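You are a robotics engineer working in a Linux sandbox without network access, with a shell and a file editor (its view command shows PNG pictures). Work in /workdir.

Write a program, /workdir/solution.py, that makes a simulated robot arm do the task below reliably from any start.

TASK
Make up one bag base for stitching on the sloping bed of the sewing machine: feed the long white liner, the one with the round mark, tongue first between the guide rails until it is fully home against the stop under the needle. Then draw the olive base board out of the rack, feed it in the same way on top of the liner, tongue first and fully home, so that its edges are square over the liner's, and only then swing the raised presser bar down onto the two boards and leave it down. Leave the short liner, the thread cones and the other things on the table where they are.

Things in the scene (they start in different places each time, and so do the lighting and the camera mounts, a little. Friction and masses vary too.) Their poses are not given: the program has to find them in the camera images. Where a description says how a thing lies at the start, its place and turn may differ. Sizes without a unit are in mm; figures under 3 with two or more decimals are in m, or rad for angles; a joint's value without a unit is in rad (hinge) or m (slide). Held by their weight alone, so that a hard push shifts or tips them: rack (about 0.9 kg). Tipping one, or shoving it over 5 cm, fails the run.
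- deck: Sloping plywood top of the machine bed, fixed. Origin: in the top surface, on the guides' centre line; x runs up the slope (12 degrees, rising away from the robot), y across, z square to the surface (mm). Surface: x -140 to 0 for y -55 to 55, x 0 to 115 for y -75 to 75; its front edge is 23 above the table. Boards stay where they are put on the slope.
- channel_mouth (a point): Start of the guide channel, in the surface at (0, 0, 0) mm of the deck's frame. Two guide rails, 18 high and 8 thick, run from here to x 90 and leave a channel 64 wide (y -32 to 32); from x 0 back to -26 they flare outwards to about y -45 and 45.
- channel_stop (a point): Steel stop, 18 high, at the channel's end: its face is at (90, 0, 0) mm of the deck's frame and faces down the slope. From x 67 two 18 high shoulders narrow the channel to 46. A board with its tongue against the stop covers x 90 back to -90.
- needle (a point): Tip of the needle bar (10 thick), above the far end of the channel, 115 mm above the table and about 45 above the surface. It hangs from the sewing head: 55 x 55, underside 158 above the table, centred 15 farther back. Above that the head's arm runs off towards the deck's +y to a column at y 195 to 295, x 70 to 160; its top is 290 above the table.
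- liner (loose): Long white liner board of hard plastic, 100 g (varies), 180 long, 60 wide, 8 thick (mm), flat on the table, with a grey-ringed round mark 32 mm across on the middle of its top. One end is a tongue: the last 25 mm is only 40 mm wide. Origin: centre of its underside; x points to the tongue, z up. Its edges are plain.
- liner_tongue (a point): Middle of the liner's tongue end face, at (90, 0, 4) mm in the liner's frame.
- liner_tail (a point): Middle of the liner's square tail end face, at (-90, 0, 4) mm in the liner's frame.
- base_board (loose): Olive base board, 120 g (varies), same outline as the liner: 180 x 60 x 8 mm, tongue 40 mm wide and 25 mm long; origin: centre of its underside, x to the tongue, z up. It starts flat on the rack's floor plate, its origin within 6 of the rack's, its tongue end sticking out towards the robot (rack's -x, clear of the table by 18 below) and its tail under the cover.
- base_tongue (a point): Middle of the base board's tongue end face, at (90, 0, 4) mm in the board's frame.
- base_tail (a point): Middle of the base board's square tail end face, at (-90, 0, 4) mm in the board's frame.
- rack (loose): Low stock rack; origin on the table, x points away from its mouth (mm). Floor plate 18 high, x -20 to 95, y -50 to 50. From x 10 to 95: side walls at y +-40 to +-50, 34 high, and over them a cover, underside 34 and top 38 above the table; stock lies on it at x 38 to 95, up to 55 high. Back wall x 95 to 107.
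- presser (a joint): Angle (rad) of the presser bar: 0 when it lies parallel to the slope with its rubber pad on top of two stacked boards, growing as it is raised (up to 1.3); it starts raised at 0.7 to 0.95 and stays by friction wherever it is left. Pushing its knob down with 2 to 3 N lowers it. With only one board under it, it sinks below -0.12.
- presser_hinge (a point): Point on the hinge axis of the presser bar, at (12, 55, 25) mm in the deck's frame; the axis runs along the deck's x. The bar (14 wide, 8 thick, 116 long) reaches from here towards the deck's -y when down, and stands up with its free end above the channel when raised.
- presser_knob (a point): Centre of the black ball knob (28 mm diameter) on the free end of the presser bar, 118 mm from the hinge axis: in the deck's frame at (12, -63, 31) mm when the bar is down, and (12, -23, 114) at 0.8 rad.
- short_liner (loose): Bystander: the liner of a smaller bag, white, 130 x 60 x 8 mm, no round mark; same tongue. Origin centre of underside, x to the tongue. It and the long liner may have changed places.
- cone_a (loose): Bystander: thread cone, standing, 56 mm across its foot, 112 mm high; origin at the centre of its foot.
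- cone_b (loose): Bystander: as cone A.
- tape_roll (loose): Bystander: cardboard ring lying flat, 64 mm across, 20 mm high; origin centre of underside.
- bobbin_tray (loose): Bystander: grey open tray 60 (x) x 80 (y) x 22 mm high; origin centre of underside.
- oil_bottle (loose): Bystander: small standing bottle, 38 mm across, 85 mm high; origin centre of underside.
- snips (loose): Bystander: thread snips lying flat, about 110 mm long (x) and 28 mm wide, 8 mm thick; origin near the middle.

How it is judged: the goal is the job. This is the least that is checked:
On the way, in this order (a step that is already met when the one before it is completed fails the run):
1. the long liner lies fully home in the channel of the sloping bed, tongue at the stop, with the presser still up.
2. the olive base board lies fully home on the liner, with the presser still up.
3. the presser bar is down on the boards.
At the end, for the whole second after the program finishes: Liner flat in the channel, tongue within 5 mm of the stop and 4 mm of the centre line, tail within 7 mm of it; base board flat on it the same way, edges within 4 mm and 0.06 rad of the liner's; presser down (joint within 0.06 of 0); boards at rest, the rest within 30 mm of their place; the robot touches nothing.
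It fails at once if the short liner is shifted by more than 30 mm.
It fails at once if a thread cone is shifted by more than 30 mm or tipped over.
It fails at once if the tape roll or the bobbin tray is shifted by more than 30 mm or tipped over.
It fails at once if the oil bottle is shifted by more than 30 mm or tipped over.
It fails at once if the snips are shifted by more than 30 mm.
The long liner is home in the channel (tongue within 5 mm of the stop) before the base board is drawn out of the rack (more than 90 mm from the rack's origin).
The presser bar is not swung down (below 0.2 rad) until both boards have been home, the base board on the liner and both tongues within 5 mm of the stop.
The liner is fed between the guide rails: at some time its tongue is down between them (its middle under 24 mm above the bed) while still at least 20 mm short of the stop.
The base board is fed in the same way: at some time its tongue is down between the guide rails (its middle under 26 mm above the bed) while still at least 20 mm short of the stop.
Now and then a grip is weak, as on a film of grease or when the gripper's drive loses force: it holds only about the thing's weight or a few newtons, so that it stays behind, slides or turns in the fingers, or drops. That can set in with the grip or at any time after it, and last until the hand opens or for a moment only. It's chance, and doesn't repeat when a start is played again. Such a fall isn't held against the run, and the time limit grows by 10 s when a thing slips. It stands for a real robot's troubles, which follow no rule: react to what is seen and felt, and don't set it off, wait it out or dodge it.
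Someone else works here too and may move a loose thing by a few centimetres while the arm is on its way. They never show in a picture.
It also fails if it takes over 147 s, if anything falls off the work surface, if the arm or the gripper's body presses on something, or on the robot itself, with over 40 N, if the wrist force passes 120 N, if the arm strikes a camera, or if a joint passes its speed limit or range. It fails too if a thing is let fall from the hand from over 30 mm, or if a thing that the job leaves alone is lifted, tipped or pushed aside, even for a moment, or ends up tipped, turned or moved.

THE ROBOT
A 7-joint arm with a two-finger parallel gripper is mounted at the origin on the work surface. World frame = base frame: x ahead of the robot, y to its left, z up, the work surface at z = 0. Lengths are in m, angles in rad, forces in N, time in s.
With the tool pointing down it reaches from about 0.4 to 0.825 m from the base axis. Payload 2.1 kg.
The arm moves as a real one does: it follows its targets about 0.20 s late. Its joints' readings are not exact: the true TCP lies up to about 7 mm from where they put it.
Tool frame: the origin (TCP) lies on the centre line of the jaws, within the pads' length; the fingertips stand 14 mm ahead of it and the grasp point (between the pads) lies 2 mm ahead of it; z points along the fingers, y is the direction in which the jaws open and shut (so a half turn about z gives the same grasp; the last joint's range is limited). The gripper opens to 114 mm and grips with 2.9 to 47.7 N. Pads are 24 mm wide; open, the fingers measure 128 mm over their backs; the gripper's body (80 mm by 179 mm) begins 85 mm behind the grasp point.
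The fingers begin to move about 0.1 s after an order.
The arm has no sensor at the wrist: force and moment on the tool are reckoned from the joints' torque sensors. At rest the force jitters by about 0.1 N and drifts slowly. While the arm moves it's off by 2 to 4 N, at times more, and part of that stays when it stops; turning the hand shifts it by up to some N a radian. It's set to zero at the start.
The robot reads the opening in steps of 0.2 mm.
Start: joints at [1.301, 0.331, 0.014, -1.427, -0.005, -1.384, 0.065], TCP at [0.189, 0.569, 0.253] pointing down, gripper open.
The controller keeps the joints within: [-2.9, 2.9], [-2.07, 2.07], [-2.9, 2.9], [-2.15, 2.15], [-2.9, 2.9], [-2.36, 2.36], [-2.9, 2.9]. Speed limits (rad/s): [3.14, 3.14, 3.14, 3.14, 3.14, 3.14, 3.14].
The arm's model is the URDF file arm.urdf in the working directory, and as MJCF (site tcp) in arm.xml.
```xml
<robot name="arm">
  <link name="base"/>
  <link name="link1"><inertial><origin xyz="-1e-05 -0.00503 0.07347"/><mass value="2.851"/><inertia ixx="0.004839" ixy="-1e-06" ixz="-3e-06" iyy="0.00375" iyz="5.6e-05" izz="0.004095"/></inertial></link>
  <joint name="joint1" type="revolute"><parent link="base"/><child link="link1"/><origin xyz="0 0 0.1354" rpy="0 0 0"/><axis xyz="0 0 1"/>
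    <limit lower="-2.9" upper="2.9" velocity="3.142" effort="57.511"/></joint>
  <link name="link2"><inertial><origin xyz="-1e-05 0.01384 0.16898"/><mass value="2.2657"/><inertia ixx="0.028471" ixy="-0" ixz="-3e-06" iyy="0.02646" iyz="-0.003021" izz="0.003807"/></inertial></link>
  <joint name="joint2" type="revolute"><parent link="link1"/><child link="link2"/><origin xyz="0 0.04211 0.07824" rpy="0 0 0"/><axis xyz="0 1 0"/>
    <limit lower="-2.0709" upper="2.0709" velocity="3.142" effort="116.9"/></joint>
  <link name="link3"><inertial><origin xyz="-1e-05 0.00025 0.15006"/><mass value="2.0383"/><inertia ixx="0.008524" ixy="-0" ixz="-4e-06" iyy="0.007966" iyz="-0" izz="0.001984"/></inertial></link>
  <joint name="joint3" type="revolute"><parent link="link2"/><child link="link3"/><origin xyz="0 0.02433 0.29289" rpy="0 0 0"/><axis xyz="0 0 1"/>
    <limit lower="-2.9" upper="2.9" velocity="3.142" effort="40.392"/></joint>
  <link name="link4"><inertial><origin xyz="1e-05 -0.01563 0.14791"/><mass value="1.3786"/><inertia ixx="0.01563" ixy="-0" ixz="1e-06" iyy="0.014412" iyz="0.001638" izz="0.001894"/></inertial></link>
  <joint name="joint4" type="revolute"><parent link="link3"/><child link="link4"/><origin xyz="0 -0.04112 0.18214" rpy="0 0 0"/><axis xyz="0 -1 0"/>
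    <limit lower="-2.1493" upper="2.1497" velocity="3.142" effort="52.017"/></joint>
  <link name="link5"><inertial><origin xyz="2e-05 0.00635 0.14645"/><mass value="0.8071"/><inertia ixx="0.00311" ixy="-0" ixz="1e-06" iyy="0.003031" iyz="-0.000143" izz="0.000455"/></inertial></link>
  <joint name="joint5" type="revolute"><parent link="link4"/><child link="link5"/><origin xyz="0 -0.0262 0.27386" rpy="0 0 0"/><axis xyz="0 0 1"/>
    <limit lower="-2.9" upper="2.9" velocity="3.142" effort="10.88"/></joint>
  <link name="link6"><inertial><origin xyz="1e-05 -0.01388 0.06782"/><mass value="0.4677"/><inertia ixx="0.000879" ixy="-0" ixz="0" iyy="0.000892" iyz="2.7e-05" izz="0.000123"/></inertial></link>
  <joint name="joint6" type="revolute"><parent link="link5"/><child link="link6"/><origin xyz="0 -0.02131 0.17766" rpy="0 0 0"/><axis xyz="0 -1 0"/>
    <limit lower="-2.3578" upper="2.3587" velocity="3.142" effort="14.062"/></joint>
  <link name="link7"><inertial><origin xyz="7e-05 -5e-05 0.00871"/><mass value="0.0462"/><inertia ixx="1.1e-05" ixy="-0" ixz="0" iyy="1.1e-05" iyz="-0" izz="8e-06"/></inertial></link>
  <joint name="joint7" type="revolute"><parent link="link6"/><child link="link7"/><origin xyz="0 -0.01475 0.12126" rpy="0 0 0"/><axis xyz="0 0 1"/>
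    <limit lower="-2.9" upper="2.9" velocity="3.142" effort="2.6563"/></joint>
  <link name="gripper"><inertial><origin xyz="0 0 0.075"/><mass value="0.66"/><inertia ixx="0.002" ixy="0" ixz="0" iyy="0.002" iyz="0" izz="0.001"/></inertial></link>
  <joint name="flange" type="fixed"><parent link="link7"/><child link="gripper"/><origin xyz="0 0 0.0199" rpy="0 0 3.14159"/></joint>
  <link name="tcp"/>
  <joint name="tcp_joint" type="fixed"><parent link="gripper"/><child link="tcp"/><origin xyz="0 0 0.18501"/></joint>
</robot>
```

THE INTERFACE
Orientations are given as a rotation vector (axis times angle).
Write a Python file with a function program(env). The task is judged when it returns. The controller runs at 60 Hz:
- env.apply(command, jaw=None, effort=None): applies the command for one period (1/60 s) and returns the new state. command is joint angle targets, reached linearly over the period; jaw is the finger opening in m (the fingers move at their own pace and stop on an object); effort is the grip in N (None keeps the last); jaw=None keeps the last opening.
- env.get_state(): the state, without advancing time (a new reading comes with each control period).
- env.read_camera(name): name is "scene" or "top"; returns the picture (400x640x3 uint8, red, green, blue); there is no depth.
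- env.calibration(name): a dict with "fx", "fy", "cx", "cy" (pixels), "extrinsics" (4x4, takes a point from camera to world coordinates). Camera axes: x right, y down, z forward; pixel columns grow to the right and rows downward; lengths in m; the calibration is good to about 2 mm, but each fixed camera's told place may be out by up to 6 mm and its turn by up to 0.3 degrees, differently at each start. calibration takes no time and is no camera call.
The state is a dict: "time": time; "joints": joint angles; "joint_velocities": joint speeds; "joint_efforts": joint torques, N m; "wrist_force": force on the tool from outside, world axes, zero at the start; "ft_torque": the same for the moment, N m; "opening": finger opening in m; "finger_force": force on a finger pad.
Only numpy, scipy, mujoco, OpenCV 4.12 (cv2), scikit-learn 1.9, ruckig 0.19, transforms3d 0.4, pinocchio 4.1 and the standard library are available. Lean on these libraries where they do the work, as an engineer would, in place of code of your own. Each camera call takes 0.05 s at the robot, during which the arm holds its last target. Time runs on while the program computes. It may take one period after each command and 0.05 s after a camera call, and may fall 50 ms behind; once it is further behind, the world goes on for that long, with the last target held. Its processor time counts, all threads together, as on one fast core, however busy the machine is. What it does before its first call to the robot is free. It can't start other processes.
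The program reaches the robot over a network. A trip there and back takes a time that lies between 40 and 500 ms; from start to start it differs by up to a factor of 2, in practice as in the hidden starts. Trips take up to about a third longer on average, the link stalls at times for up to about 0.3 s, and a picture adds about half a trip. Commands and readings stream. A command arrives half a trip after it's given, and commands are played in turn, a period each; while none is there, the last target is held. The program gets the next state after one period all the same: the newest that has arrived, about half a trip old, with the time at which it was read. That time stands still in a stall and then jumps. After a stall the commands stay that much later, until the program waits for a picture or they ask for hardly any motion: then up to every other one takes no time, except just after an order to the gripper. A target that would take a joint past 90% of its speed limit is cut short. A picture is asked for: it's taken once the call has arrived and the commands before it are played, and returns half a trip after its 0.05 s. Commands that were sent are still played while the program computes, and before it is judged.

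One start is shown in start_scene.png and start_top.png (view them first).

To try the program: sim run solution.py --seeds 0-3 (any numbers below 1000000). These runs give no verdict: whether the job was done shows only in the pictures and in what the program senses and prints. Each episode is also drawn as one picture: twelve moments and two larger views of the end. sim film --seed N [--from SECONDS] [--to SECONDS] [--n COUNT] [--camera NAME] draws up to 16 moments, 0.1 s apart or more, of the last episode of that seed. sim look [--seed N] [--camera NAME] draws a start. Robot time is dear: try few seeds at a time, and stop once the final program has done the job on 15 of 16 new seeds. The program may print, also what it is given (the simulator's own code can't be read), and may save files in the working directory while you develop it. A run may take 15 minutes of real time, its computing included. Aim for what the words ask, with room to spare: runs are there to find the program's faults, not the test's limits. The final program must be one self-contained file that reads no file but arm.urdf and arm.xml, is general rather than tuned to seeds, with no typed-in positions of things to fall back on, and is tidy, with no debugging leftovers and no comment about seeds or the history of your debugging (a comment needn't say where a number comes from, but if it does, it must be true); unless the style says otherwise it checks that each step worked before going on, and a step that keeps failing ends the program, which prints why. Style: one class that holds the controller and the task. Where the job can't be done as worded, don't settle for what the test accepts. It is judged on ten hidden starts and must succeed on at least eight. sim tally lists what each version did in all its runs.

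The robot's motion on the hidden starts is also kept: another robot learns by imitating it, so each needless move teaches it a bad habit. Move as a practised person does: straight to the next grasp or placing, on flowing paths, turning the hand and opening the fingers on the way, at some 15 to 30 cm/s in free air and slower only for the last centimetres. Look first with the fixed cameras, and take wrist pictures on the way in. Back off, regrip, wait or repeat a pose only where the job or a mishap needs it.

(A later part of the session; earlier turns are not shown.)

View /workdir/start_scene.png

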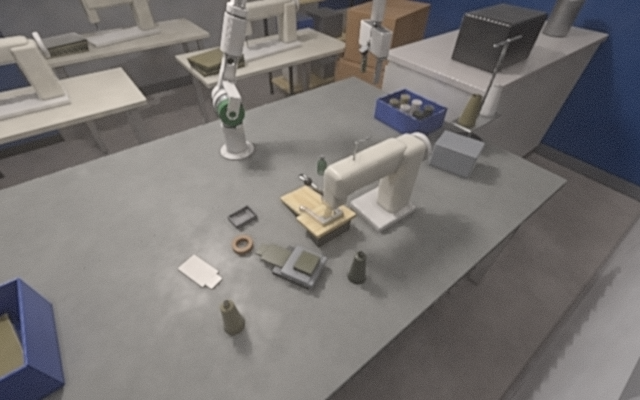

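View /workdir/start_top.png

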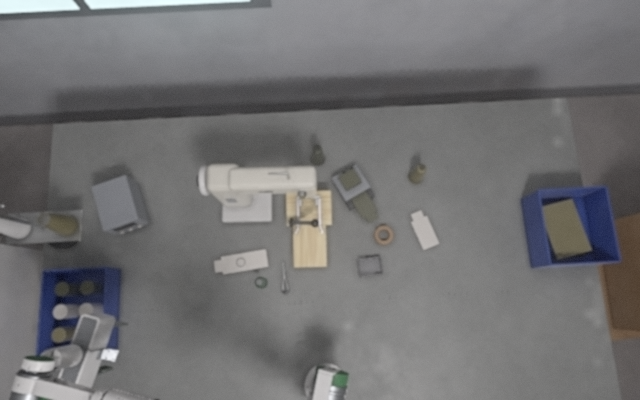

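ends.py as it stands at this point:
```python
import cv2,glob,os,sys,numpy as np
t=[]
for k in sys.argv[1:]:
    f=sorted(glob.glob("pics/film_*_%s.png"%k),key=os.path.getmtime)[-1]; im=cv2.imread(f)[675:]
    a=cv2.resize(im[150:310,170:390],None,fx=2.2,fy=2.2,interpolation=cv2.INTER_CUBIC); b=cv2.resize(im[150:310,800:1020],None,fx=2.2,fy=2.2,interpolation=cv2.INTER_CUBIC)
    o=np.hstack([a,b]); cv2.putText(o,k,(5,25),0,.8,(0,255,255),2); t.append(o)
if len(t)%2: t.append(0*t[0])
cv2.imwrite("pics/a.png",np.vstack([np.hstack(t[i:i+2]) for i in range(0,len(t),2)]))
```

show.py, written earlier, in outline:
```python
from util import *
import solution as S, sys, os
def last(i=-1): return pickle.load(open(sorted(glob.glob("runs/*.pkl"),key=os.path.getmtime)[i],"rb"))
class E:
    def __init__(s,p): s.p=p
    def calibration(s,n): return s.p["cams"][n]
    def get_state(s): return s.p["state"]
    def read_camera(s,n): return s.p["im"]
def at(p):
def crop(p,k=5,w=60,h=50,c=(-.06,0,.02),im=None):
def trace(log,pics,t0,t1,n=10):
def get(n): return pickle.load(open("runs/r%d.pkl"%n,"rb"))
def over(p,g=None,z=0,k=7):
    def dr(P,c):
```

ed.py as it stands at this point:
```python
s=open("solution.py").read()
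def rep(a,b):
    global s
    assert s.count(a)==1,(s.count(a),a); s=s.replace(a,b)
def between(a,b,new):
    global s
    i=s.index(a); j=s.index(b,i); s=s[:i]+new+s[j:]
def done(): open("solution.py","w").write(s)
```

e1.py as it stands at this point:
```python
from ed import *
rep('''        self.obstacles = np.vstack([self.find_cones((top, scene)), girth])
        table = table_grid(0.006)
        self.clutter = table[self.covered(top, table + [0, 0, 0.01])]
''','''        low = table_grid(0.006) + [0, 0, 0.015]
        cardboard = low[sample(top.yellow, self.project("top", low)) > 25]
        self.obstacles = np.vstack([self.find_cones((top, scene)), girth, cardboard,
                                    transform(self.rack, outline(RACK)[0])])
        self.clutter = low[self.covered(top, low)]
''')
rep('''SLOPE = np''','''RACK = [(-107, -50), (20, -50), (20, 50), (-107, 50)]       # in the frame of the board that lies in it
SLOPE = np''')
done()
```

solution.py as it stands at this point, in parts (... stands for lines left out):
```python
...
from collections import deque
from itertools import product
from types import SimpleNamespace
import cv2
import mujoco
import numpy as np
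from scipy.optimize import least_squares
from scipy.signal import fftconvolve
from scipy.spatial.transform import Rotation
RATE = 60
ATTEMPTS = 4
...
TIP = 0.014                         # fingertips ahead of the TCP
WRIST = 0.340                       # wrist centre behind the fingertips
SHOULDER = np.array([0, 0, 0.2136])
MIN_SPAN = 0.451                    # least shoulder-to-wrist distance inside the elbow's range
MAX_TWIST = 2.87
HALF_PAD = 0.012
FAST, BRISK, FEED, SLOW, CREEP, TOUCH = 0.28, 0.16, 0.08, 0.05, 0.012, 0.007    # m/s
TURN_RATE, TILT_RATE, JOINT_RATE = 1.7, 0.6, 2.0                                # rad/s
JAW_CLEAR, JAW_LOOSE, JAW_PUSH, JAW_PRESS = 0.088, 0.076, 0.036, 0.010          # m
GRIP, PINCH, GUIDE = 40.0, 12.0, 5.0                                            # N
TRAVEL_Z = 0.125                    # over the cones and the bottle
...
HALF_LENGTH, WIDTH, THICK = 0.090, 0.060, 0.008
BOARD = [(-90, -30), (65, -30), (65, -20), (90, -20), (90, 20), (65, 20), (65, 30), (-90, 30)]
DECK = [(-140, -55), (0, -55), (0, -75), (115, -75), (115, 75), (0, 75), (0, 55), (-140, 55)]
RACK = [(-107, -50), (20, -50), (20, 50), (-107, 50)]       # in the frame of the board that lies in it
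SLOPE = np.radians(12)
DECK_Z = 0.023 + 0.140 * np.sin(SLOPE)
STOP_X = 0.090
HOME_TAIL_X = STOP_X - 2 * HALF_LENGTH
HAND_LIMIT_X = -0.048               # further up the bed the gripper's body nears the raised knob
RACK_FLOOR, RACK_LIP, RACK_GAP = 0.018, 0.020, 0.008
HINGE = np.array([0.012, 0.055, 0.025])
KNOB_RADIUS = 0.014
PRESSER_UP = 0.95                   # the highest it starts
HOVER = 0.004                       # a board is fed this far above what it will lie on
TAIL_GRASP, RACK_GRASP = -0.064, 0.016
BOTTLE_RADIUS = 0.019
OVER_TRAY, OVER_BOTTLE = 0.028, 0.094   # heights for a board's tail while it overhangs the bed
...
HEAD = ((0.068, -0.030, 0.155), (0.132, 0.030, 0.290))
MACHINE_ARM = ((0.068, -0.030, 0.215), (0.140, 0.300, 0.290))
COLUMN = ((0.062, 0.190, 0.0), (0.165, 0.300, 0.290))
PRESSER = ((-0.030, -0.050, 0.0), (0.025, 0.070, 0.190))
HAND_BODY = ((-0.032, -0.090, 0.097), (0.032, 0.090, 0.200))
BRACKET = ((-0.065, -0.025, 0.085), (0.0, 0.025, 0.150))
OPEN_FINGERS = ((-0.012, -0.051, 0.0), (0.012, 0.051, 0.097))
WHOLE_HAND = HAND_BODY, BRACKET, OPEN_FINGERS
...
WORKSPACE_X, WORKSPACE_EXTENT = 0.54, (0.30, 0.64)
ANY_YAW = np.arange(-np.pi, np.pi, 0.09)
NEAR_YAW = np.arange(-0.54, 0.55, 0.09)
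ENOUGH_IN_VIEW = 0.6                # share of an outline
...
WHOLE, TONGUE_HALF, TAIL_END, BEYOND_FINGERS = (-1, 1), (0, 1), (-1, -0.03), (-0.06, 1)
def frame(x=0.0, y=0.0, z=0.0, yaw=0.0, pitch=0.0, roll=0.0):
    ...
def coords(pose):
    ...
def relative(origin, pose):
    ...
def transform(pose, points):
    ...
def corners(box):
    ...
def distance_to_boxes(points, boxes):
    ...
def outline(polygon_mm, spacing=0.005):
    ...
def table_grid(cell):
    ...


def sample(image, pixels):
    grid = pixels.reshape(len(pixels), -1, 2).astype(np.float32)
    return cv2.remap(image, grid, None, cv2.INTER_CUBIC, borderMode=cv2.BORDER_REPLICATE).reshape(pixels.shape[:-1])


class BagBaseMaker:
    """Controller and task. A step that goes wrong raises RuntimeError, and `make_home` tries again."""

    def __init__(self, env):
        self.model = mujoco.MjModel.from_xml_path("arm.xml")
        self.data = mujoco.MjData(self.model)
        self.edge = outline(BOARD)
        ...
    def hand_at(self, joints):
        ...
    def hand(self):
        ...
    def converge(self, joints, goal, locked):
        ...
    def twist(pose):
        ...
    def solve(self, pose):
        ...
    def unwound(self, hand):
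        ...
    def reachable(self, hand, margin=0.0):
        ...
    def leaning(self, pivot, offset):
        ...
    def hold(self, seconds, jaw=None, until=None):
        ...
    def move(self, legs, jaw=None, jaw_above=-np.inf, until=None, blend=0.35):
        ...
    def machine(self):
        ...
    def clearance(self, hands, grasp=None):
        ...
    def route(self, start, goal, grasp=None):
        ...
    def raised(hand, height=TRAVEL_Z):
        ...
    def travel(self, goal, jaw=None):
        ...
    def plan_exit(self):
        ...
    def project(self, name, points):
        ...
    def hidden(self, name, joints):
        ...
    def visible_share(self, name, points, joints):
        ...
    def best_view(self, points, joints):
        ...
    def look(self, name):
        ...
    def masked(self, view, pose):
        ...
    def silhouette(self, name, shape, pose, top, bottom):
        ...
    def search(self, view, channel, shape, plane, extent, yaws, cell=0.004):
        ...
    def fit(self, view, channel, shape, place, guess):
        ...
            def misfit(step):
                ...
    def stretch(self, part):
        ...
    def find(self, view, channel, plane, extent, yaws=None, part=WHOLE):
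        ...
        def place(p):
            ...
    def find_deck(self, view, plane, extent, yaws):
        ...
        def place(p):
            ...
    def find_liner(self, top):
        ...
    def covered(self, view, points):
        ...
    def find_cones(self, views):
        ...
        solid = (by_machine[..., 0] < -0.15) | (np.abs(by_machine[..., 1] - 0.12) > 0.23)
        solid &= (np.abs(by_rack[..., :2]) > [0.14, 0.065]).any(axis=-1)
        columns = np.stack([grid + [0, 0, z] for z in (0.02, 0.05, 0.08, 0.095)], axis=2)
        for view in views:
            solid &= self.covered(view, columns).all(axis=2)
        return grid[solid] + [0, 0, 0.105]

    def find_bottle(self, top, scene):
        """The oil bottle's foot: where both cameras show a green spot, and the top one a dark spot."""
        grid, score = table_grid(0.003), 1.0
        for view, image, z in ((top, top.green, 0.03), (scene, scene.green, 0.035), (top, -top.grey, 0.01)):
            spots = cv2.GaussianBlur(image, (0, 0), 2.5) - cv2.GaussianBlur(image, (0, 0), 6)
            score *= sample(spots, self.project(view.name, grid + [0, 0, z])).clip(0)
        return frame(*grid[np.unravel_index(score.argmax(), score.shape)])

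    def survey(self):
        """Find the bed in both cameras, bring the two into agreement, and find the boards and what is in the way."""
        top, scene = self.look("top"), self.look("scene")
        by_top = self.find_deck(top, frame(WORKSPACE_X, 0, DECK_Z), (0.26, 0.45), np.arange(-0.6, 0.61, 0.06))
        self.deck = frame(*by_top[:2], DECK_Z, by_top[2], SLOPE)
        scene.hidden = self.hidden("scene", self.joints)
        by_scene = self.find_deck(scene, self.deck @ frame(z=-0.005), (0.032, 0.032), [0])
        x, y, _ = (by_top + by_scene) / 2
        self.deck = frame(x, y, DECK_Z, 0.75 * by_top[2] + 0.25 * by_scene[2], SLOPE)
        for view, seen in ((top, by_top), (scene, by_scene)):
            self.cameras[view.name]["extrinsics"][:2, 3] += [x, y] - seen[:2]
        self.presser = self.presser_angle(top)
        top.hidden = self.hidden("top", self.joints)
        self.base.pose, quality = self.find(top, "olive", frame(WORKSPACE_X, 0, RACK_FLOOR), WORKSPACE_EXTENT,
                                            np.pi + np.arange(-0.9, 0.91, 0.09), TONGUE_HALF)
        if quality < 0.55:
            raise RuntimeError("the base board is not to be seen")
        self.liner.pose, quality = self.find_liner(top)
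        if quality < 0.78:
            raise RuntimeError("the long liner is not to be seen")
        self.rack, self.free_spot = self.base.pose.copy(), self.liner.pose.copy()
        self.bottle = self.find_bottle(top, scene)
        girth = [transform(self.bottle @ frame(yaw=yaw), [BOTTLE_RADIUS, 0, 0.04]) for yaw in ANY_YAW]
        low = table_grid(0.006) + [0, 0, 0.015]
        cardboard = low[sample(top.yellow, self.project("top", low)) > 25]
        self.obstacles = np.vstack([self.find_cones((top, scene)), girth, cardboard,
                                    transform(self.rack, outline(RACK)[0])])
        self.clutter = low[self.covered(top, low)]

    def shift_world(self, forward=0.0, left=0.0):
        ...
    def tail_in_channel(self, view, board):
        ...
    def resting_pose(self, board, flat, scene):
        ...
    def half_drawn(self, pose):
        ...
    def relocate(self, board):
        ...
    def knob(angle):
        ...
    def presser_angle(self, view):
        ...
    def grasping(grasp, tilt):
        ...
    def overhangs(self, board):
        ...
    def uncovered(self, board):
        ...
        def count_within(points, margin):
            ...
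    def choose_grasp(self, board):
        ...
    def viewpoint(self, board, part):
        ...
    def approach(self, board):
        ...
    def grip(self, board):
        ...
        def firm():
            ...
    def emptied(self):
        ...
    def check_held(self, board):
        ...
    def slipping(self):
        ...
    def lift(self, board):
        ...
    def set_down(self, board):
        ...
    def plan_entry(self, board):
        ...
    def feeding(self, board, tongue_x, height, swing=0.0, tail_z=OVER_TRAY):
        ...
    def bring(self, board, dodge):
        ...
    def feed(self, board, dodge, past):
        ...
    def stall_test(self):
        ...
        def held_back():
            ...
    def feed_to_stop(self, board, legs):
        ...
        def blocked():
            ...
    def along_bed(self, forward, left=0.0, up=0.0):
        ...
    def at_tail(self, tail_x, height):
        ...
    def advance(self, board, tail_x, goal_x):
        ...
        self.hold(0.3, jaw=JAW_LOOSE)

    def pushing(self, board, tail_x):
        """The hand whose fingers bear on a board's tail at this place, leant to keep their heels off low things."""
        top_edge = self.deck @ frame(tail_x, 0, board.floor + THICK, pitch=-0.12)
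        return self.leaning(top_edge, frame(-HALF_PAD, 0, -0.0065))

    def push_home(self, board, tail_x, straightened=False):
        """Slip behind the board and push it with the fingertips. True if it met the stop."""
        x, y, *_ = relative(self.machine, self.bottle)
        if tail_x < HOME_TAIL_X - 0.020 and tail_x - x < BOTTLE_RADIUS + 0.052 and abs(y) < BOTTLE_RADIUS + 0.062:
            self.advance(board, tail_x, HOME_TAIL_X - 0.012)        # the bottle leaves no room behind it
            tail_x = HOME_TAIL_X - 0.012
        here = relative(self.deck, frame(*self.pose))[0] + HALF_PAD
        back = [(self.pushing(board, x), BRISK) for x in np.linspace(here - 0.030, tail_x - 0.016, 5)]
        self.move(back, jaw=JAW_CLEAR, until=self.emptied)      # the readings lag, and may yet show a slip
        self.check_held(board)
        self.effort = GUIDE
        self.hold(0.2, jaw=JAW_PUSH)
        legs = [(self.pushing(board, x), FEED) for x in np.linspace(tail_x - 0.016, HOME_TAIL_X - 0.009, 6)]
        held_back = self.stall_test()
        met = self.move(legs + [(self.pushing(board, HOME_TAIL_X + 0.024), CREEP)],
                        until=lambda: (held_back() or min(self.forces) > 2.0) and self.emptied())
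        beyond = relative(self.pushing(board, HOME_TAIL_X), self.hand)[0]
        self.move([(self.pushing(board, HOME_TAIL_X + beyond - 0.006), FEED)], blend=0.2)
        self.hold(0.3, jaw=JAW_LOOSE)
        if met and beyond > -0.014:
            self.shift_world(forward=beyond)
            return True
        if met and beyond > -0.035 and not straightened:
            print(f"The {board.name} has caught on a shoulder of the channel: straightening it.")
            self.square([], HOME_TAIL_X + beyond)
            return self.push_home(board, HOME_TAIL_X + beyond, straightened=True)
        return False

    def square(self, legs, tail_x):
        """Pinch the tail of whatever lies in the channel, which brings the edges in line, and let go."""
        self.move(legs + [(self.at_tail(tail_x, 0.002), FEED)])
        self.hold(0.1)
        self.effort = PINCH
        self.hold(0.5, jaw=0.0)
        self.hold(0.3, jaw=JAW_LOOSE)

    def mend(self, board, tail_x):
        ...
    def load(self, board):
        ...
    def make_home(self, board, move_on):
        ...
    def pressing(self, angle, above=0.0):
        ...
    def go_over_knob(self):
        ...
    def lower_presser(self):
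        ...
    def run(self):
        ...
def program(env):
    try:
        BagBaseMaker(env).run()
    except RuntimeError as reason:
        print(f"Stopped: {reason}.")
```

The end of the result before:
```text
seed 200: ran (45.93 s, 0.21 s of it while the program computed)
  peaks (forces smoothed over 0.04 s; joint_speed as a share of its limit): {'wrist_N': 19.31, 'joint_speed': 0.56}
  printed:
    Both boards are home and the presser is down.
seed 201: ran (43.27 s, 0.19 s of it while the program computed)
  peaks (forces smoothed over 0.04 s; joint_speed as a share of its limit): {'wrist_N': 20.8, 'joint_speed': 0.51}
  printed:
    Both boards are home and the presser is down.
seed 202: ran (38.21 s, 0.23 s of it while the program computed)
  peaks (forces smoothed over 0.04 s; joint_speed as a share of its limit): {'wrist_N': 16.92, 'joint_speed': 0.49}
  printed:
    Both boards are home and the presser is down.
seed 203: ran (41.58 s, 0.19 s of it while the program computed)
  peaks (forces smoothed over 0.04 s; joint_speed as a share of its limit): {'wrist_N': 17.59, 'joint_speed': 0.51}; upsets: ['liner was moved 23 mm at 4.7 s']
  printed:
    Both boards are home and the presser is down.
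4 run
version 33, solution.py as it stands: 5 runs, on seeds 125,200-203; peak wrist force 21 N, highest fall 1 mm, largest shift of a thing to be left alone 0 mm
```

```bash
cd /workdir && sim run solution.py --seeds 204-207 | grep -v drawn; sim tally | tail -1; python ends.py 200 201 202 203 204 205 206 207
```

View /workdir/pics/a.png

```text
seed 204: ran (48.7 s, 0.21 s of it while the program computed)
  peaks (forces smoothed over 0.04 s; joint_speed as a share of its limit): {'wrist_N': 14.84, 'joint_speed': 0.44}
  printed:
    Trying again: the base board slipped from the fingers.
    Both boards are home and the presser is down.
seed 205: ran (57.07 s, 0.21 s of it while the program computed)
  peaks (forces smoothed over 0.04 s; joint_speed as a share of its limit): {'wrist_N': 26.35, 'joint_speed': 0.52}; upsets: ['liner was moved 21 mm at 5.7 s']
  printed:
    Trying again: the liner slipped from the fingers.
    Both boards are home and the presser is down.
seed 206: ran (39.66 s, 0.21 s of it while the program computed)
  peaks (forces smoothed over 0.04 s; joint_speed as a share of its limit): {'wrist_N': 18.49, 'joint_speed': 0.49}; upsets: ['liner was moved 22 mm at 3.4 s']
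  printed:
    Both boards are home and the presser is down.
seed 207: ran (56.13 s, 0.22 s of it while the program computed)
  peaks (forces smoothed over 0.04 s; joint_speed as a share of its limit): {'wrist_N': 25.21, 'joint_speed': 0.53}; upsets: ['liner was moved 16 mm at 3.0 s']
  printed:
    The base board is not home yet.
    Both boards are home and the presser is down.
4 run
version 33, solution.py as it stands: 9 runs, on seeds 125,200-207; peak wrist force 26 N, highest fall 3 mm, largest shift of a thing to be left alone 0 mm
```

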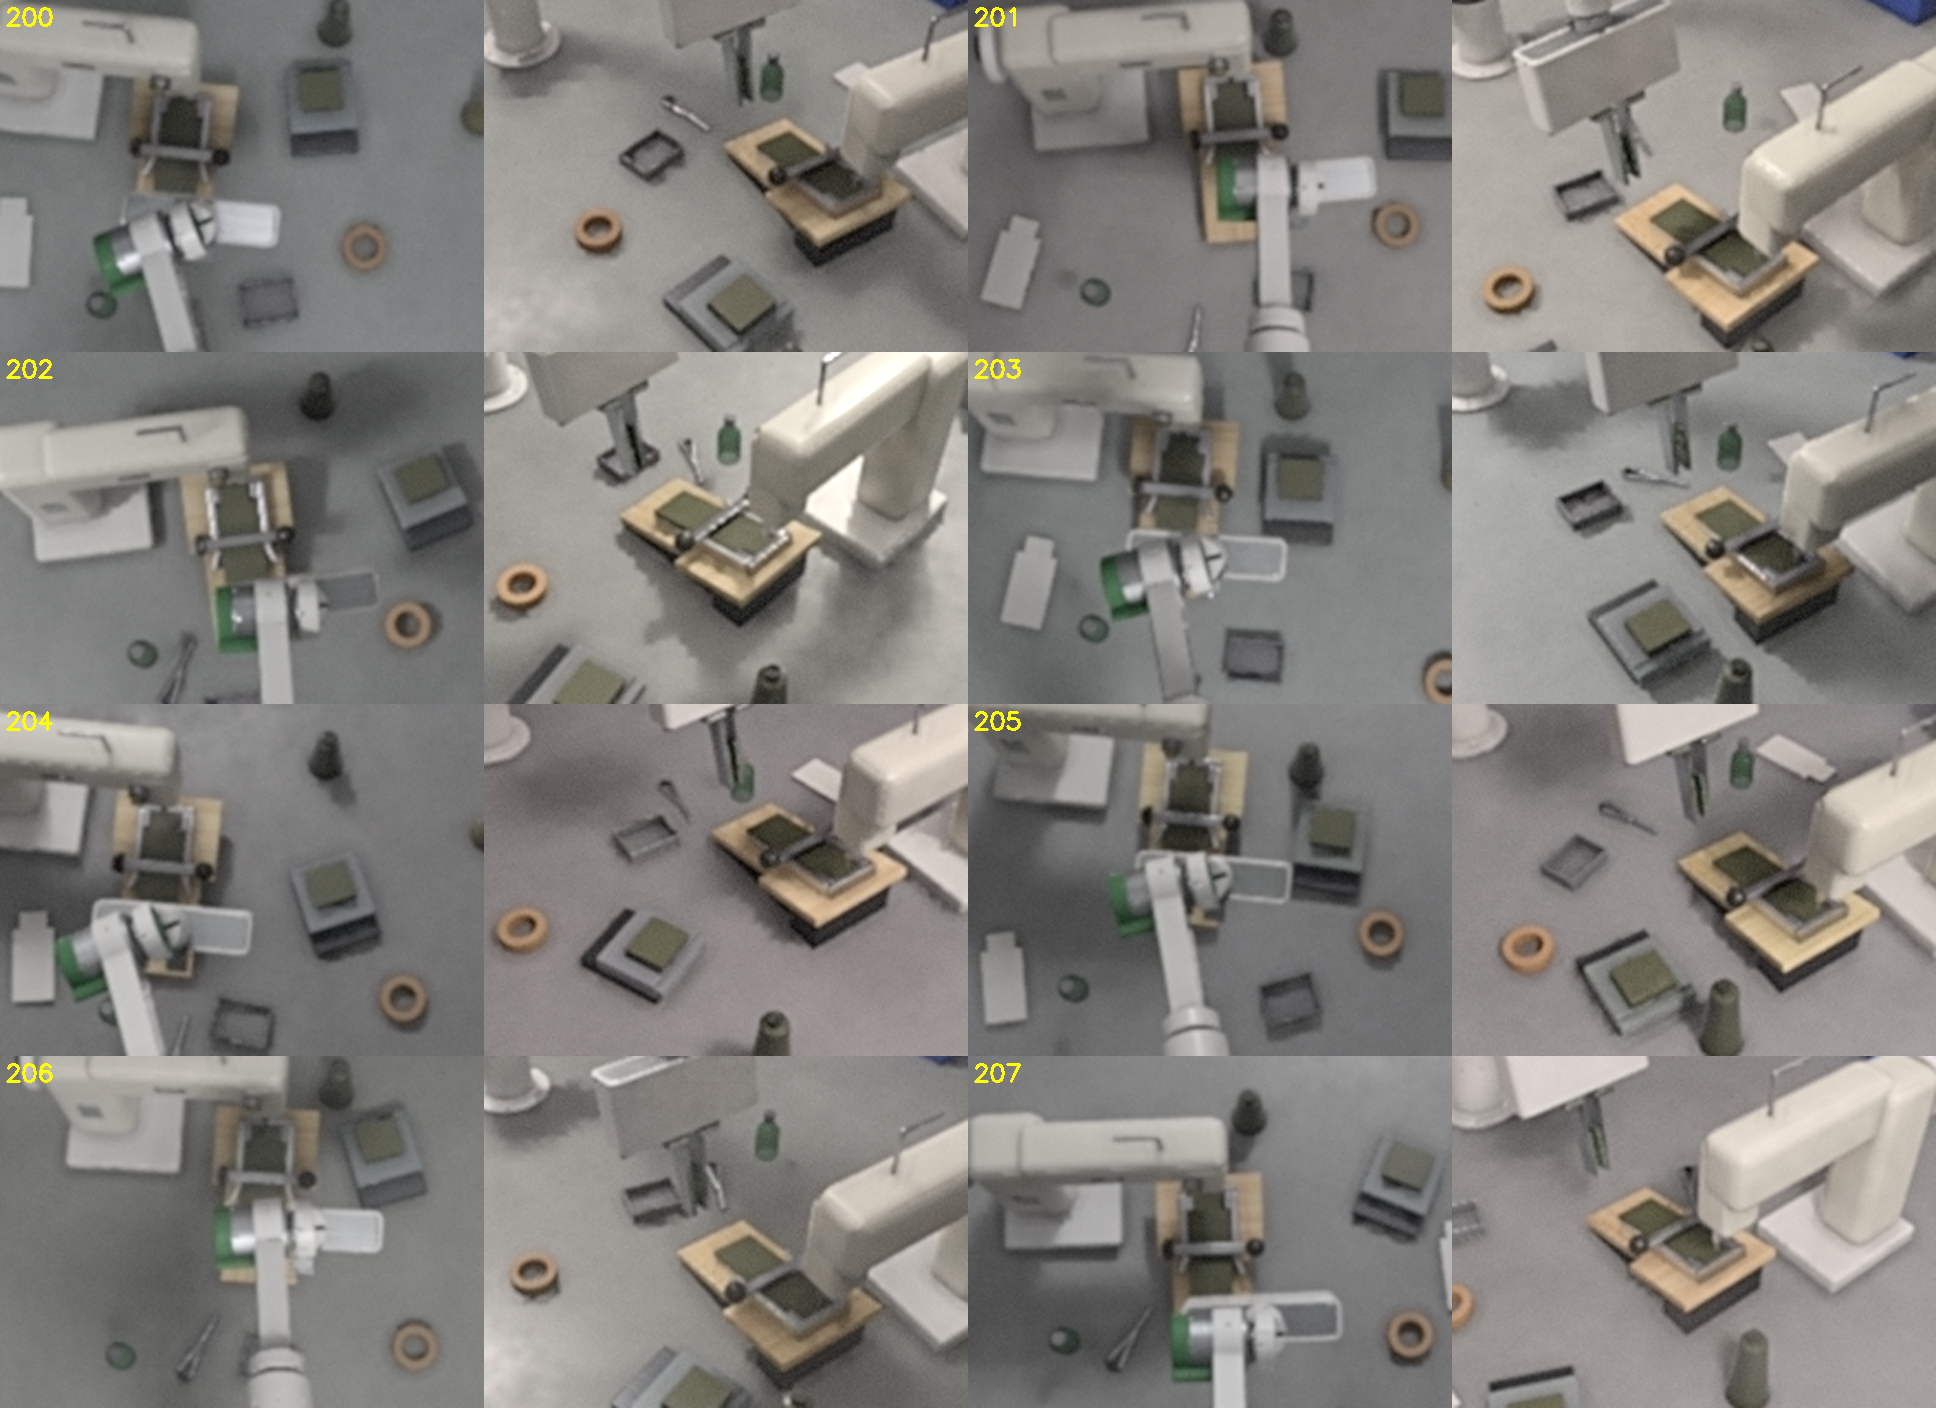

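```bash
cd /workdir && sim film --seed 207 --from 27 --to 42 --n 16 --camera scene; python - <<'E'
import cv2,glob,os,numpy as np
f=sorted(glob.glob("pics/part_*_207.png"),key=os.path.getmtime)[-1]; im=cv2.imread(f)
h,w=im.shape[0]//4,im.shape[1]//4
t=[cv2.resize(im[r*h+65:r*h+145,c*w+105:c*w+200],None,fx=4.6,fy=4.6,interpolation=cv2.INTER_CUBIC) for r in range(4) for c in range(4)]
cv2.imwrite("pics/a.png",np.vstack([np.hstack(t[i:i+4]) for i in (0,4,8,12)]))
E
```

View /workdir/pics/a.png

```text
picture: /workdir/pics/part_15_207.png
```

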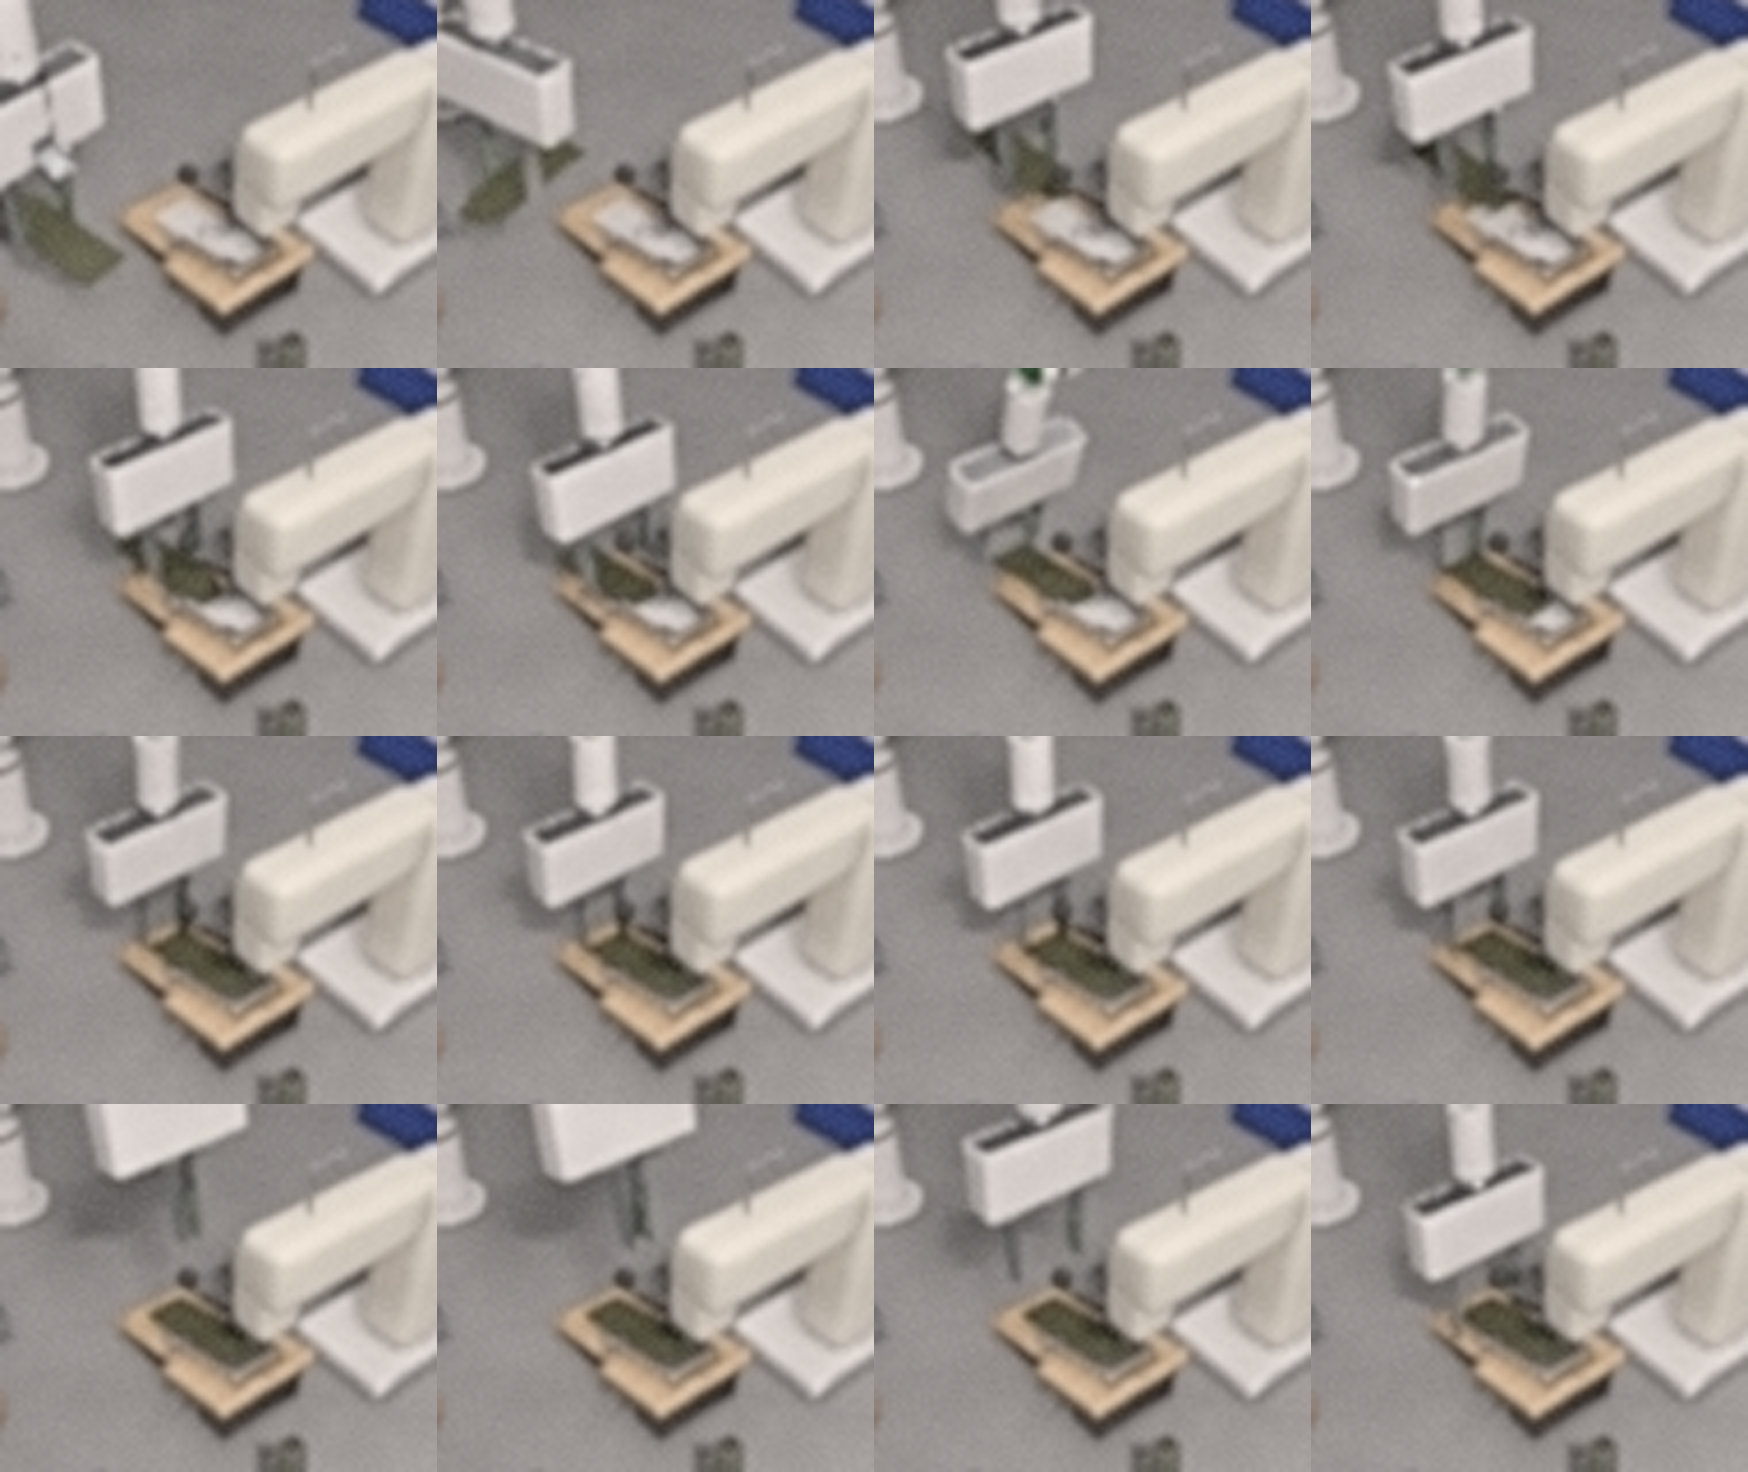

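```bash
cd /workdir && python - <<'E'
from show import *
for f in sorted(glob.glob("runs/*.pkl"),key=os.path.getmtime)[-32:]:
    L,P=pickle.load(open(f,"rb"))
    if P[-1]["deck"] is None: continue
    m=at(P[-1]); I=[i for i,l in enumerate(L) if l[3]==S.JAW_PUSH]
    if not I: continue
    out=[]
    for i in [i for k,i in enumerate(I) if k==0 or i-I[k-1]>30]:
        tip=lambda H:S.relative(m.deck,H@S.frame(.012,0,.0065))[0]*1e3
        x0=tip(S.frame(*L[i][0])); c=next((l for l in L[i+35:i+200] if l[2]["finger_force"]>.12 and l[2]["opening"]<.07),None)
        if c: out.append("start %.0f room %.0f lean %.0f"%(x0,tip(m.hand_at(c[2]["joints"]))-x0,-S.relative(m.deck,S.frame(*L[i][0]))[4]*57.3))
    print(f[6:13],out)
E
```

```text
2247673 ['start -131 room 19 lean 0', 'start -169 room 22 lean 4']
2247966 ['start -119 room 16 lean 3', 'start -170 room 21 lean 12']
2249478 ['start -169 room 21 lean 11']
2249496 ['start -168 room 15 lean 21']
2249542 ['start -170 room 20 lean 12']
2249680 ['start -172 room 23 lean 14']
2260502 ['start -169 room 20 lean 11']
2260517 ['start -170 room 22 lean 12']
2260543 ['start -178 room 18 lean 10']
2269202 ['start -117 room 17 lean 7']
2270291 ['start -119 room 17 lean 7']
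2271222 ['start -182 room 24 lean 7']
2273358 ['start -133 room 0 lean 9', 'start -138 room -0 lean 10', 'start -142 room -0 lean 11']
2276213 ['start -176 room 1 lean 18']
2284092 ['start -172 room 25 lean 16']
2290892 ['start -169 room 1 lean 24', 'start -129 room 12 lean 17']
2300452 ['start -111 room 21 lean 7']
2300862 ['start -173 room 9 lean 18']
2311349 ['start -118 room 15 lean 7', 'start -117 room 19 lean 7']
```

```bash
cd /workdir && cat > e1.py <<'E'
from ed import *
rep("tail_x - x < BOTTLE_RADIUS + 0.052","tail_x - x < BOTTLE_RADIUS + 0.060")
rep('''        back = [(self.pushing(board, x), BRISK) for x in np.linspace(here - 0.030, tail_x - 0.016, 5)]
''','''        lean = -relative(self.deck, self.pushing(board, tail_x - 0.016))[4]
        behind = tail_x - 0.011 - 0.04 * lean                       # leaning fingers need more room
        back = [(self.pushing(board, x), BRISK) for x in np.linspace(here - 0.030, behind, 5)]
''')
rep("until=self.emptied)      # the readings","until=self.emptied)          # the readings")
rep("np.linspace(tail_x - 0.016, HOME_TAIL_X - 0.009, 6)","np.linspace(behind, HOME_TAIL_X - 0.009, 6)")
rep('''        self.move([(self.pushing(board, HOME_TAIL_X + beyond - 0.006), FEED)], blend=0.2)
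        self.hold(0.3, jaw=JAW_LOOSE)
''','''        if not met:                                                 # the fingers may have hold of its sides
            self.hold(0.3, jaw=JAW_LOOSE)
        self.move([(self.pushing(board, HOME_TAIL_X + beyond - 0.006), FEED)], blend=0.2)
        self.hold(0.3, jaw=JAW_LOOSE)
''')
between("        if met and beyond > -0.035 and not","    def square(",'''        if straightened or beyond < -0.035:
            return False
        print(f"The {board.name} did not meet the stop: straightening it.")
        tail_x = HOME_TAIL_X + (beyond if met else -0.010)
        self.square([], tail_x)
        return self.push_home(board, tail_x, straightened=True)

''')
done()
E
python e1.py; awk 'length>120{print FILENAME": "FNR": "length}' solution.py; python mock.py nom jam mend | cut -c1-130 | grep -v "v1.[0-9]* q4 2.\(0\|1[0-4]\)[0-9]* q7 2.[0-9]* head [0-9][0-9]  $"; grep -n "def push_home" -A36 solution.py; ./mkdev.sh; sim run dev.py --seeds 207; python - <<'E'
from show import *
log,pics=last(); i=next(i for i,l in enumerate(log) if l[3]==S.JAW_PUSH); t=log[i][2]["time"]; trace(log,pics,t-1,t+3.2,8)
E
```

```text
nom 0 t35 v1.67 q4 2.137 q7 2.76 head 33  Both boards are home and the presser is down. 
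jam 0 t38 v1.67 q4 2.138 q7 2.76 head 33  The liner did not meet the stop: straightening it. Both boards are home and the presser 
mend 0 t58 v1.67 q4 2.139 q7 2.76 head 37  The liner is not home yet. The base board is not home yet. The presser is not down yet.
mend 9 t59 v2.00 q4 2.134 q7 2.87 head 38  
937:    def push_home(self, board, tail_x, straightened=False):
938-        """Slip behind the board and push it with the fingertips. True if it met the stop."""
939-        x, y, *_ = relative(self.machine, self.bottle)
940-        if tail_x < HOME_TAIL_X - 0.020 and tail_x - x < BOTTLE_RADIUS + 0.060 and abs(y) < BOTTLE_RADIUS + 0.062:
941-            self.advance(board, tail_x, HOME_TAIL_X - 0.012)        # the bottle leaves no room behind it
942-            tail_x = HOME_TAIL_X - 0.012
943-        here = relative(self.deck, frame(*self.pose))[0] + HALF_PAD
944-        lean = -relative(self.deck, self.pushing(board, tail_x - 0.016))[4]
945-        behind = tail_x - 0.011 - 0.04 * lean                       # leaning fingers need more room
946-        back = [(self.pushing(board, x), BRISK) for x in np.linspace(here - 0.030, behind, 5)]
947-        self.move(back, jaw=JAW_CLEAR, until=self.emptied)          # the readings lag, and may yet show a slip
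948-        self.check_held(board)
949-        self.effort = GUIDE
950-        self.hold(0.2, jaw=JAW_PUSH)
951-        legs = [(self.pushing(board, x), FEED) for x in np.linspace(behind, HOME_TAIL_X - 0.009, 6)]
952-        held_back = self.stall_test()
953-        met = self.move(legs + [(self.pushing(board, HOME_TAIL_X + 0.024), CREEP)],
954-                        until=lambda: (held_back() or min(self.forces) > 2.0) and self.emptied())
955-        beyond = relative(self.pushing(board, HOME_TAIL_X), self.hand)[0]
956-        if not met:                                                 # the fingers may have hold of its sides
957-            self.hold(0.3, jaw=JAW_LOOSE)
958-        self.move([(self.pushing(board, HOME_TAIL_X + beyond - 0.006), FEED)], blend=0.2)
959-        self.hold(0.3, jaw=JAW_LOOSE)
960-        if met and beyond > -0.014:
961-            self.shift_world(forward=beyond)
962-            return True
963-        if straightened or beyond < -0.035:
964-            return False
965-        print(f"The {board.name} did not meet the stop: straightening it.")
966-        tail_x = HOME_TAIL_X + (beyond if met else -0.010)
967-        self.square([], tail_x)
968-        return self.push_home(board, tail_x, straightened=True)
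969-
970-    def square(self, legs, tail_x):
971-        """Pinch the tail of whatever lies in the channel, which brings the edges in line, and let go."""
972-        self.move(legs + [(self.at_tail(tail_x, 0.002), FEED)])
973-        self.hold(0.1)
seed 207: ran (48.72 s, 0.25 s of it while the program computed)
  peaks (forces smoothed over 0.04 s; joint_speed as a share of its limit): {'wrist_N': 24.72, 'joint_speed': 0.53}; upsets: ['liner was moved 16 mm at 2.9 s']
  printed:
     1.3 presser 0.76
     1.3 pic 1 top olive [  43.3 -219.9  158.3] 0.95
     1.3 pic 1 top white [-64.8 423.1 165.3] 1.00
     4.1 pic 2 top white [-15.1  -5.7  -0.4] 0.99
     7.5 gripped table -30 z1.7 open 59.7
     7.5 bottle [  55.5 -302.8] swing 0.0 z 28 past -8
     12.0 pic 3 scene white [-12.9   2.6   0.1] 0.97
     18.8 push from -130 True 4.4
     22.6 pic 4 scene olive [ 2.4  2.5 -1. ] 0.91
     22.6 pic 4 scene pale [16.8 -0.2  0. ] 1.00
     22.6 tail -93.2
     24.6 gripped rack 16 z1.7 open 59.5
     24.6 bottle [  55.5 -302.8] swing 0.0 z 28 past -8
     29.9 pic 5 scene olive [-2.9  0.8  2.8] 0.90
     36.5 push from -155 True -1.5
     40.2 pic 6 scene drab [19.4 -0.7  0. ] 1.00
     40.2 tail -90.6
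     45.0 presser 0.02
     45.0 pressed 10.5 N at [-0.5 -1.5 -3.6]
    Both boards are home and the presser is down.
    FINAL t=45.0 tail x -91.3 y 0.5 q 1.00 presser -0.06
    runs/r2322923.pkl deck [515.1  37.2   1.9] qmax [213. 287.]
seed 207 drawn, picture: /workdir/pics/film_97_207.png
1 run
13.94 [-65.   -0.1  11.8   0.   -6.1] [-68.6  -0.2  15.6  -0.   -6.6] [-4.  -1.8 -1.9] 59.7 40.0 0.20
14.07 [-81.5  -0.1   7.7   0.   -9.1] [-63.5  -0.2  13.7  -0.   -5.8] [-3.7 -0.7 -0.7] 59.7 40.0 0.08
14.21 [-102.5   -0.1    5.5    0.   -12.9] [-61.4  -0.1  13.2   0.   -5.4] [-3.6 -0.5  0.2] 65.1 0.0 0.02
14.31 [-123.8   -0.1    6.1    0.   -16.7] [-61.   -0.1  13.1   0.   -5.4] [-3.6 -0.6 -0.2] 74.3 0.0 0.01
14.44 [-145.1   -0.1    7.1   -0.   -20.7] [-60.8  -0.1  13.    0.   -5.3] [-3.3 -0.7 -0.2] 75.8 0.0 0.00
14.52 [-165.3   -0.1    8.     0.   -24.5] [-60.8  -0.1  12.9   0.   -5.3] [-3.4 -0.6  0.2] 81.4 0.0 0.00
14.73 [-175.1   -0.1    8.4    0.   -26.4] [-71.7  -0.2  10.1   0.   -7.3] [-0.4 -1.8 -0.3] 87.9 0.0 0.24
14.88 [-175.8   -0.1    8.5    0.   -26.6] [-90.4  -0.4   6.5  -0.  -10.6] [-0.3 -1.3 -0. ] 88.1 0.0 0.35
15.00 [-175.8   -0.1    8.5    0.   -26.6] [-108.6   -0.3    5.1   -0.   -13.9] [-0.7 -1.4 -0. ] 88.1 0.0 0.30
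15.09 [-175.4   -0.1    8.4    0.   -26.5] [-122.5   -0.2    4.8   -0.   -16.3] [-1.7 -1.8 -0.2] 88.1 0.0 0.44
15.26 [-170.1   -0.1    8.2    0.   -25.5] [-148.9   -0.3    5.4   -0.   -21.2] [-0.6 -1.8 -1.6] 88.1 0.0 0.38
15.38 [-159.9   -0.1    7.7    0.   -23.5] [-164.1   -0.3    6.1   -0.   -24.1] [ 0.  -1.1 -1.9] 88.1 0.0 0.27
15.49 [-149.3   -0.1    7.2    0.   -21.4] [-172.8   -0.4    7.    -0.   -25.7] [ 0.4 -0.6  0.2] 88.1 0.0 0.12
15.62 [-138.6   -0.1    6.8    0.   -19.4] [-175.3   -0.2    7.8   -0.   -26.3] [ 0.2 -1.  -0.9] 75.5 0.0 0.04
15.79 [-128.    -0.1    6.3    0.   -17.5] [-175.5   -0.1    8.2    0.   -26.4] [ 0.  -1.3 -0.7] 53.4 0.0 0.01
15.92 [-118.9   -0.1    5.9    0.   -15.8] [-174.2    0.     7.7    0.   -26.2] [-0.8 -1.4 -0.6] 38.6 0.0 0.09
16.07 [-115.1   -0.1    5.8    0.   -15.1] [-165.8   -0.2    7.    -0.   -24.6] [-1.3 -1.4 -1.4] 36.0 0.0 0.15
16.20 [-113.5   -0.1    5.7    0.   -14.9] [-156.8   -0.4    7.    -0.   -22.9] [-2.7 -2.  -1.5] 36.0 0.0 0.18
16.34 [-111.9   -0.1    5.6    0.   -14.6] [-145.6   -0.5    6.9   -0.1  -20.8] [-2.4 -1.1 -0.7] 36.0 0.0 0.19
16.44 [-110.3   -0.1    5.6    0.   -14.3] [-137.5   -0.6    6.6    0.   -19.3] [-3.  -1.2 -1.3] 36.0 0.2 0.20
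16.59 [-108.7   -0.1    5.5    0.   -14. ] [-125.8   -0.5    6.3   -0.   -17.1] [-3.4 -1.5  0.2] 36.0 0.2 0.18
16.68 [-107.1   -0.1    5.4    0.   -13.7] [-120.3   -0.3    6.1   -0.   -16.1] [-3.4 -0.8 -0.7] 36.0 0.1 0.12
16.76 [-105.5   -0.1    5.4    0.   -13.4] [-117.3   -0.2    6.1   -0.1  -15.6] [-2.2 -1.2 -0.8] 36.0 0.1 0.08
16.98 [-103.9   -0.1    5.3    0.   -13.2] [-112.9   -0.1    5.9   -0.1  -14.8] [-3.1 -1.5 -1.3] 36.0 0.2 0.03
17.11 [-102.3   -0.1    5.3    0.   -12.9] [-111.8   -0.1    6.    -0.   -14.6] [-2.6 -0.9 -1.2] 36.0 0.2 0.01
17.25 [-100.7   -0.1    5.2    0.   -12.6] [-111.    -0.2    6.1   -0.   -14.5] [-3.2 -1.2 -0.5] 36.0 0.2 0.05
17.41 [-99.1  -0.1   5.1   0.  -12.3] [-108.3   -0.2    5.9   -0.   -14. ] [-4.6 -0.9 -0.4] 36.0 0.3 0.04
17.48 [-97.5  -0.1   5.1   0.  -12. ] [-107.5   -0.2    5.8   -0.   -13.9] [-4.9 -0.5  0.2] 36.0 0.4 0.03
17.65 [-95.9  -0.1   5.    0.  -11.7] [-105.6   -0.2    5.6   -0.   -13.5] [-4.9 -0.7  0.8] 36.0 0.6 0.04
17.81 [-94.3  -0.1   4.9   0.  -11.5] [-103.5   -0.2    5.4   -0.   -13.1] [-4.6 -0.4  1. ] 36.0 0.7 0.04
17.93 [-92.7  -0.1   4.9   0.  -11.2] [-103.    -0.2    5.4   -0.   -13. ] [-5.8 -0.2  2.3] 36.0 1.3 0.01
18.06 [-91.1  -0.1   4.8   0.  -10.9] [-102.9   -0.2    5.3   -0.   -12.9] [-7.7 -0.5  4.1] 36.0 2.5 0.02
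```

```bash
cd /workdir && cat > e1.py <<'E'
from ed import *
between("    def find_bottle(","    def survey(",'''    def find_bottle(self, top, scene):
        """The oil bottle's foot: a dark green spot from above, green to the scene camera too unless hidden from it."""
        grid = table_grid(0.003)

        def spots(view, image, z):
            contrast = cv2.GaussianBlur(image, (0, 0), 2.5) - cv2.GaussianBlur(image, (0, 0), 6)
            return sample(contrast, self.project(view.name, grid + [0, 0, z])).clip(0)

        hidden = sample(scene.hidden, self.project("scene", grid + [0, 0, 0.035])) > 0.5
        score = spots(top, top.green, 0.03) * spots(top, -top.grey, 0.01)
        score *= np.maximum(spots(scene, scene.green, 0.035), 0.01 * hidden)
        return frame(*grid[np.unravel_index(score.argmax(), score.shape)])

''')
done()
E
python e1.py; python - <<'E'
from show import *
src=open("solution.py").read().replace("        return frame(*grid[np.unravel_index(score.argmax(), score.shape)])","        self.sc,self.g=score,grid\n        return frame(*grid[np.unravel_index(score.argmax(), score.shape)])")
G={}; exec(src,G); seen=set(); A=[]
for f in sorted(glob.glob("runs/*.pkl"),key=os.path.getmtime)[-16:]:
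    L,P=pickle.load(open(f,"rb")); A.append((f[6:13],P[0]["cams"],P[0]["state"],P[0]["im"],P[1]["im"]))
for k in range(12): d=load(k); A.append((k,{n:d[n+"_cal"] for n in("top","scene")},d["state"],d["top"][0],d["scene"][0]))
for n,c,st,a,b in A:
    class E3:
        def calibration(s,k): return c[k]
        def get_state(s): return st
        def read_camera(s,k): return a if k=="top" else b
    m=G["BagBaseMaker"](E3()); m.survey(); r=np.linalg.norm(m.g-m.bottle[:3,3],axis=-1)
    print(n,(m.bottle[:2,3]*1e3).round(),"runner-up %.2f"%((m.sc*(r>.04)).max()/m.sc.max()))
E
awk 'length>120{print FILENAME": "FNR": "length}' solution.py
```

```text
2271222 [351. 212.] runner-up 0.01
2272369 [351. 200.] runner-up 0.03
2273358 [381. 224.] runner-up 0.09
2274637 [363. 269.] runner-up 0.05
2275470 [381. 224.] runner-up 0.09
2276213 [399. 263.] runner-up 0.07
2277284 [357. 257.] runner-up 0.15
2279281 [381. 224.] runner-up 0.09
2280110 [399. 263.] runner-up 0.07
2284092 [381. 224.] runner-up 0.09
2285712 [399. 263.] runner-up 0.07
2290892 [366. 197.] runner-up 0.02
2300452 [351. 242.] runner-up 0.02
2300862 [279. 341.] runner-up 0.01
2311349 [357. 233.] runner-up 0.06
2322923 [390. 239.] runner-up 0.10
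0 [399. 263.] runner-up 0.07
1 [357. 305.] runner-up 0.02
2 [357. 257.] runner-up 0.15
3 [357. 233.] runner-up 0.06
4 [351. 212.] runner-up 0.01
5 [351. 200.] runner-up 0.03
6 [363. 269.] runner-up 0.05
7 [372. 254.] runner-up 0.03
8 [363. 257.] runner-up 0.01
9 [339. 197.] runner-up 0.03
10 [381. 224.] runner-up 0.09
11 [351. 212.] runner-up 0.02
```

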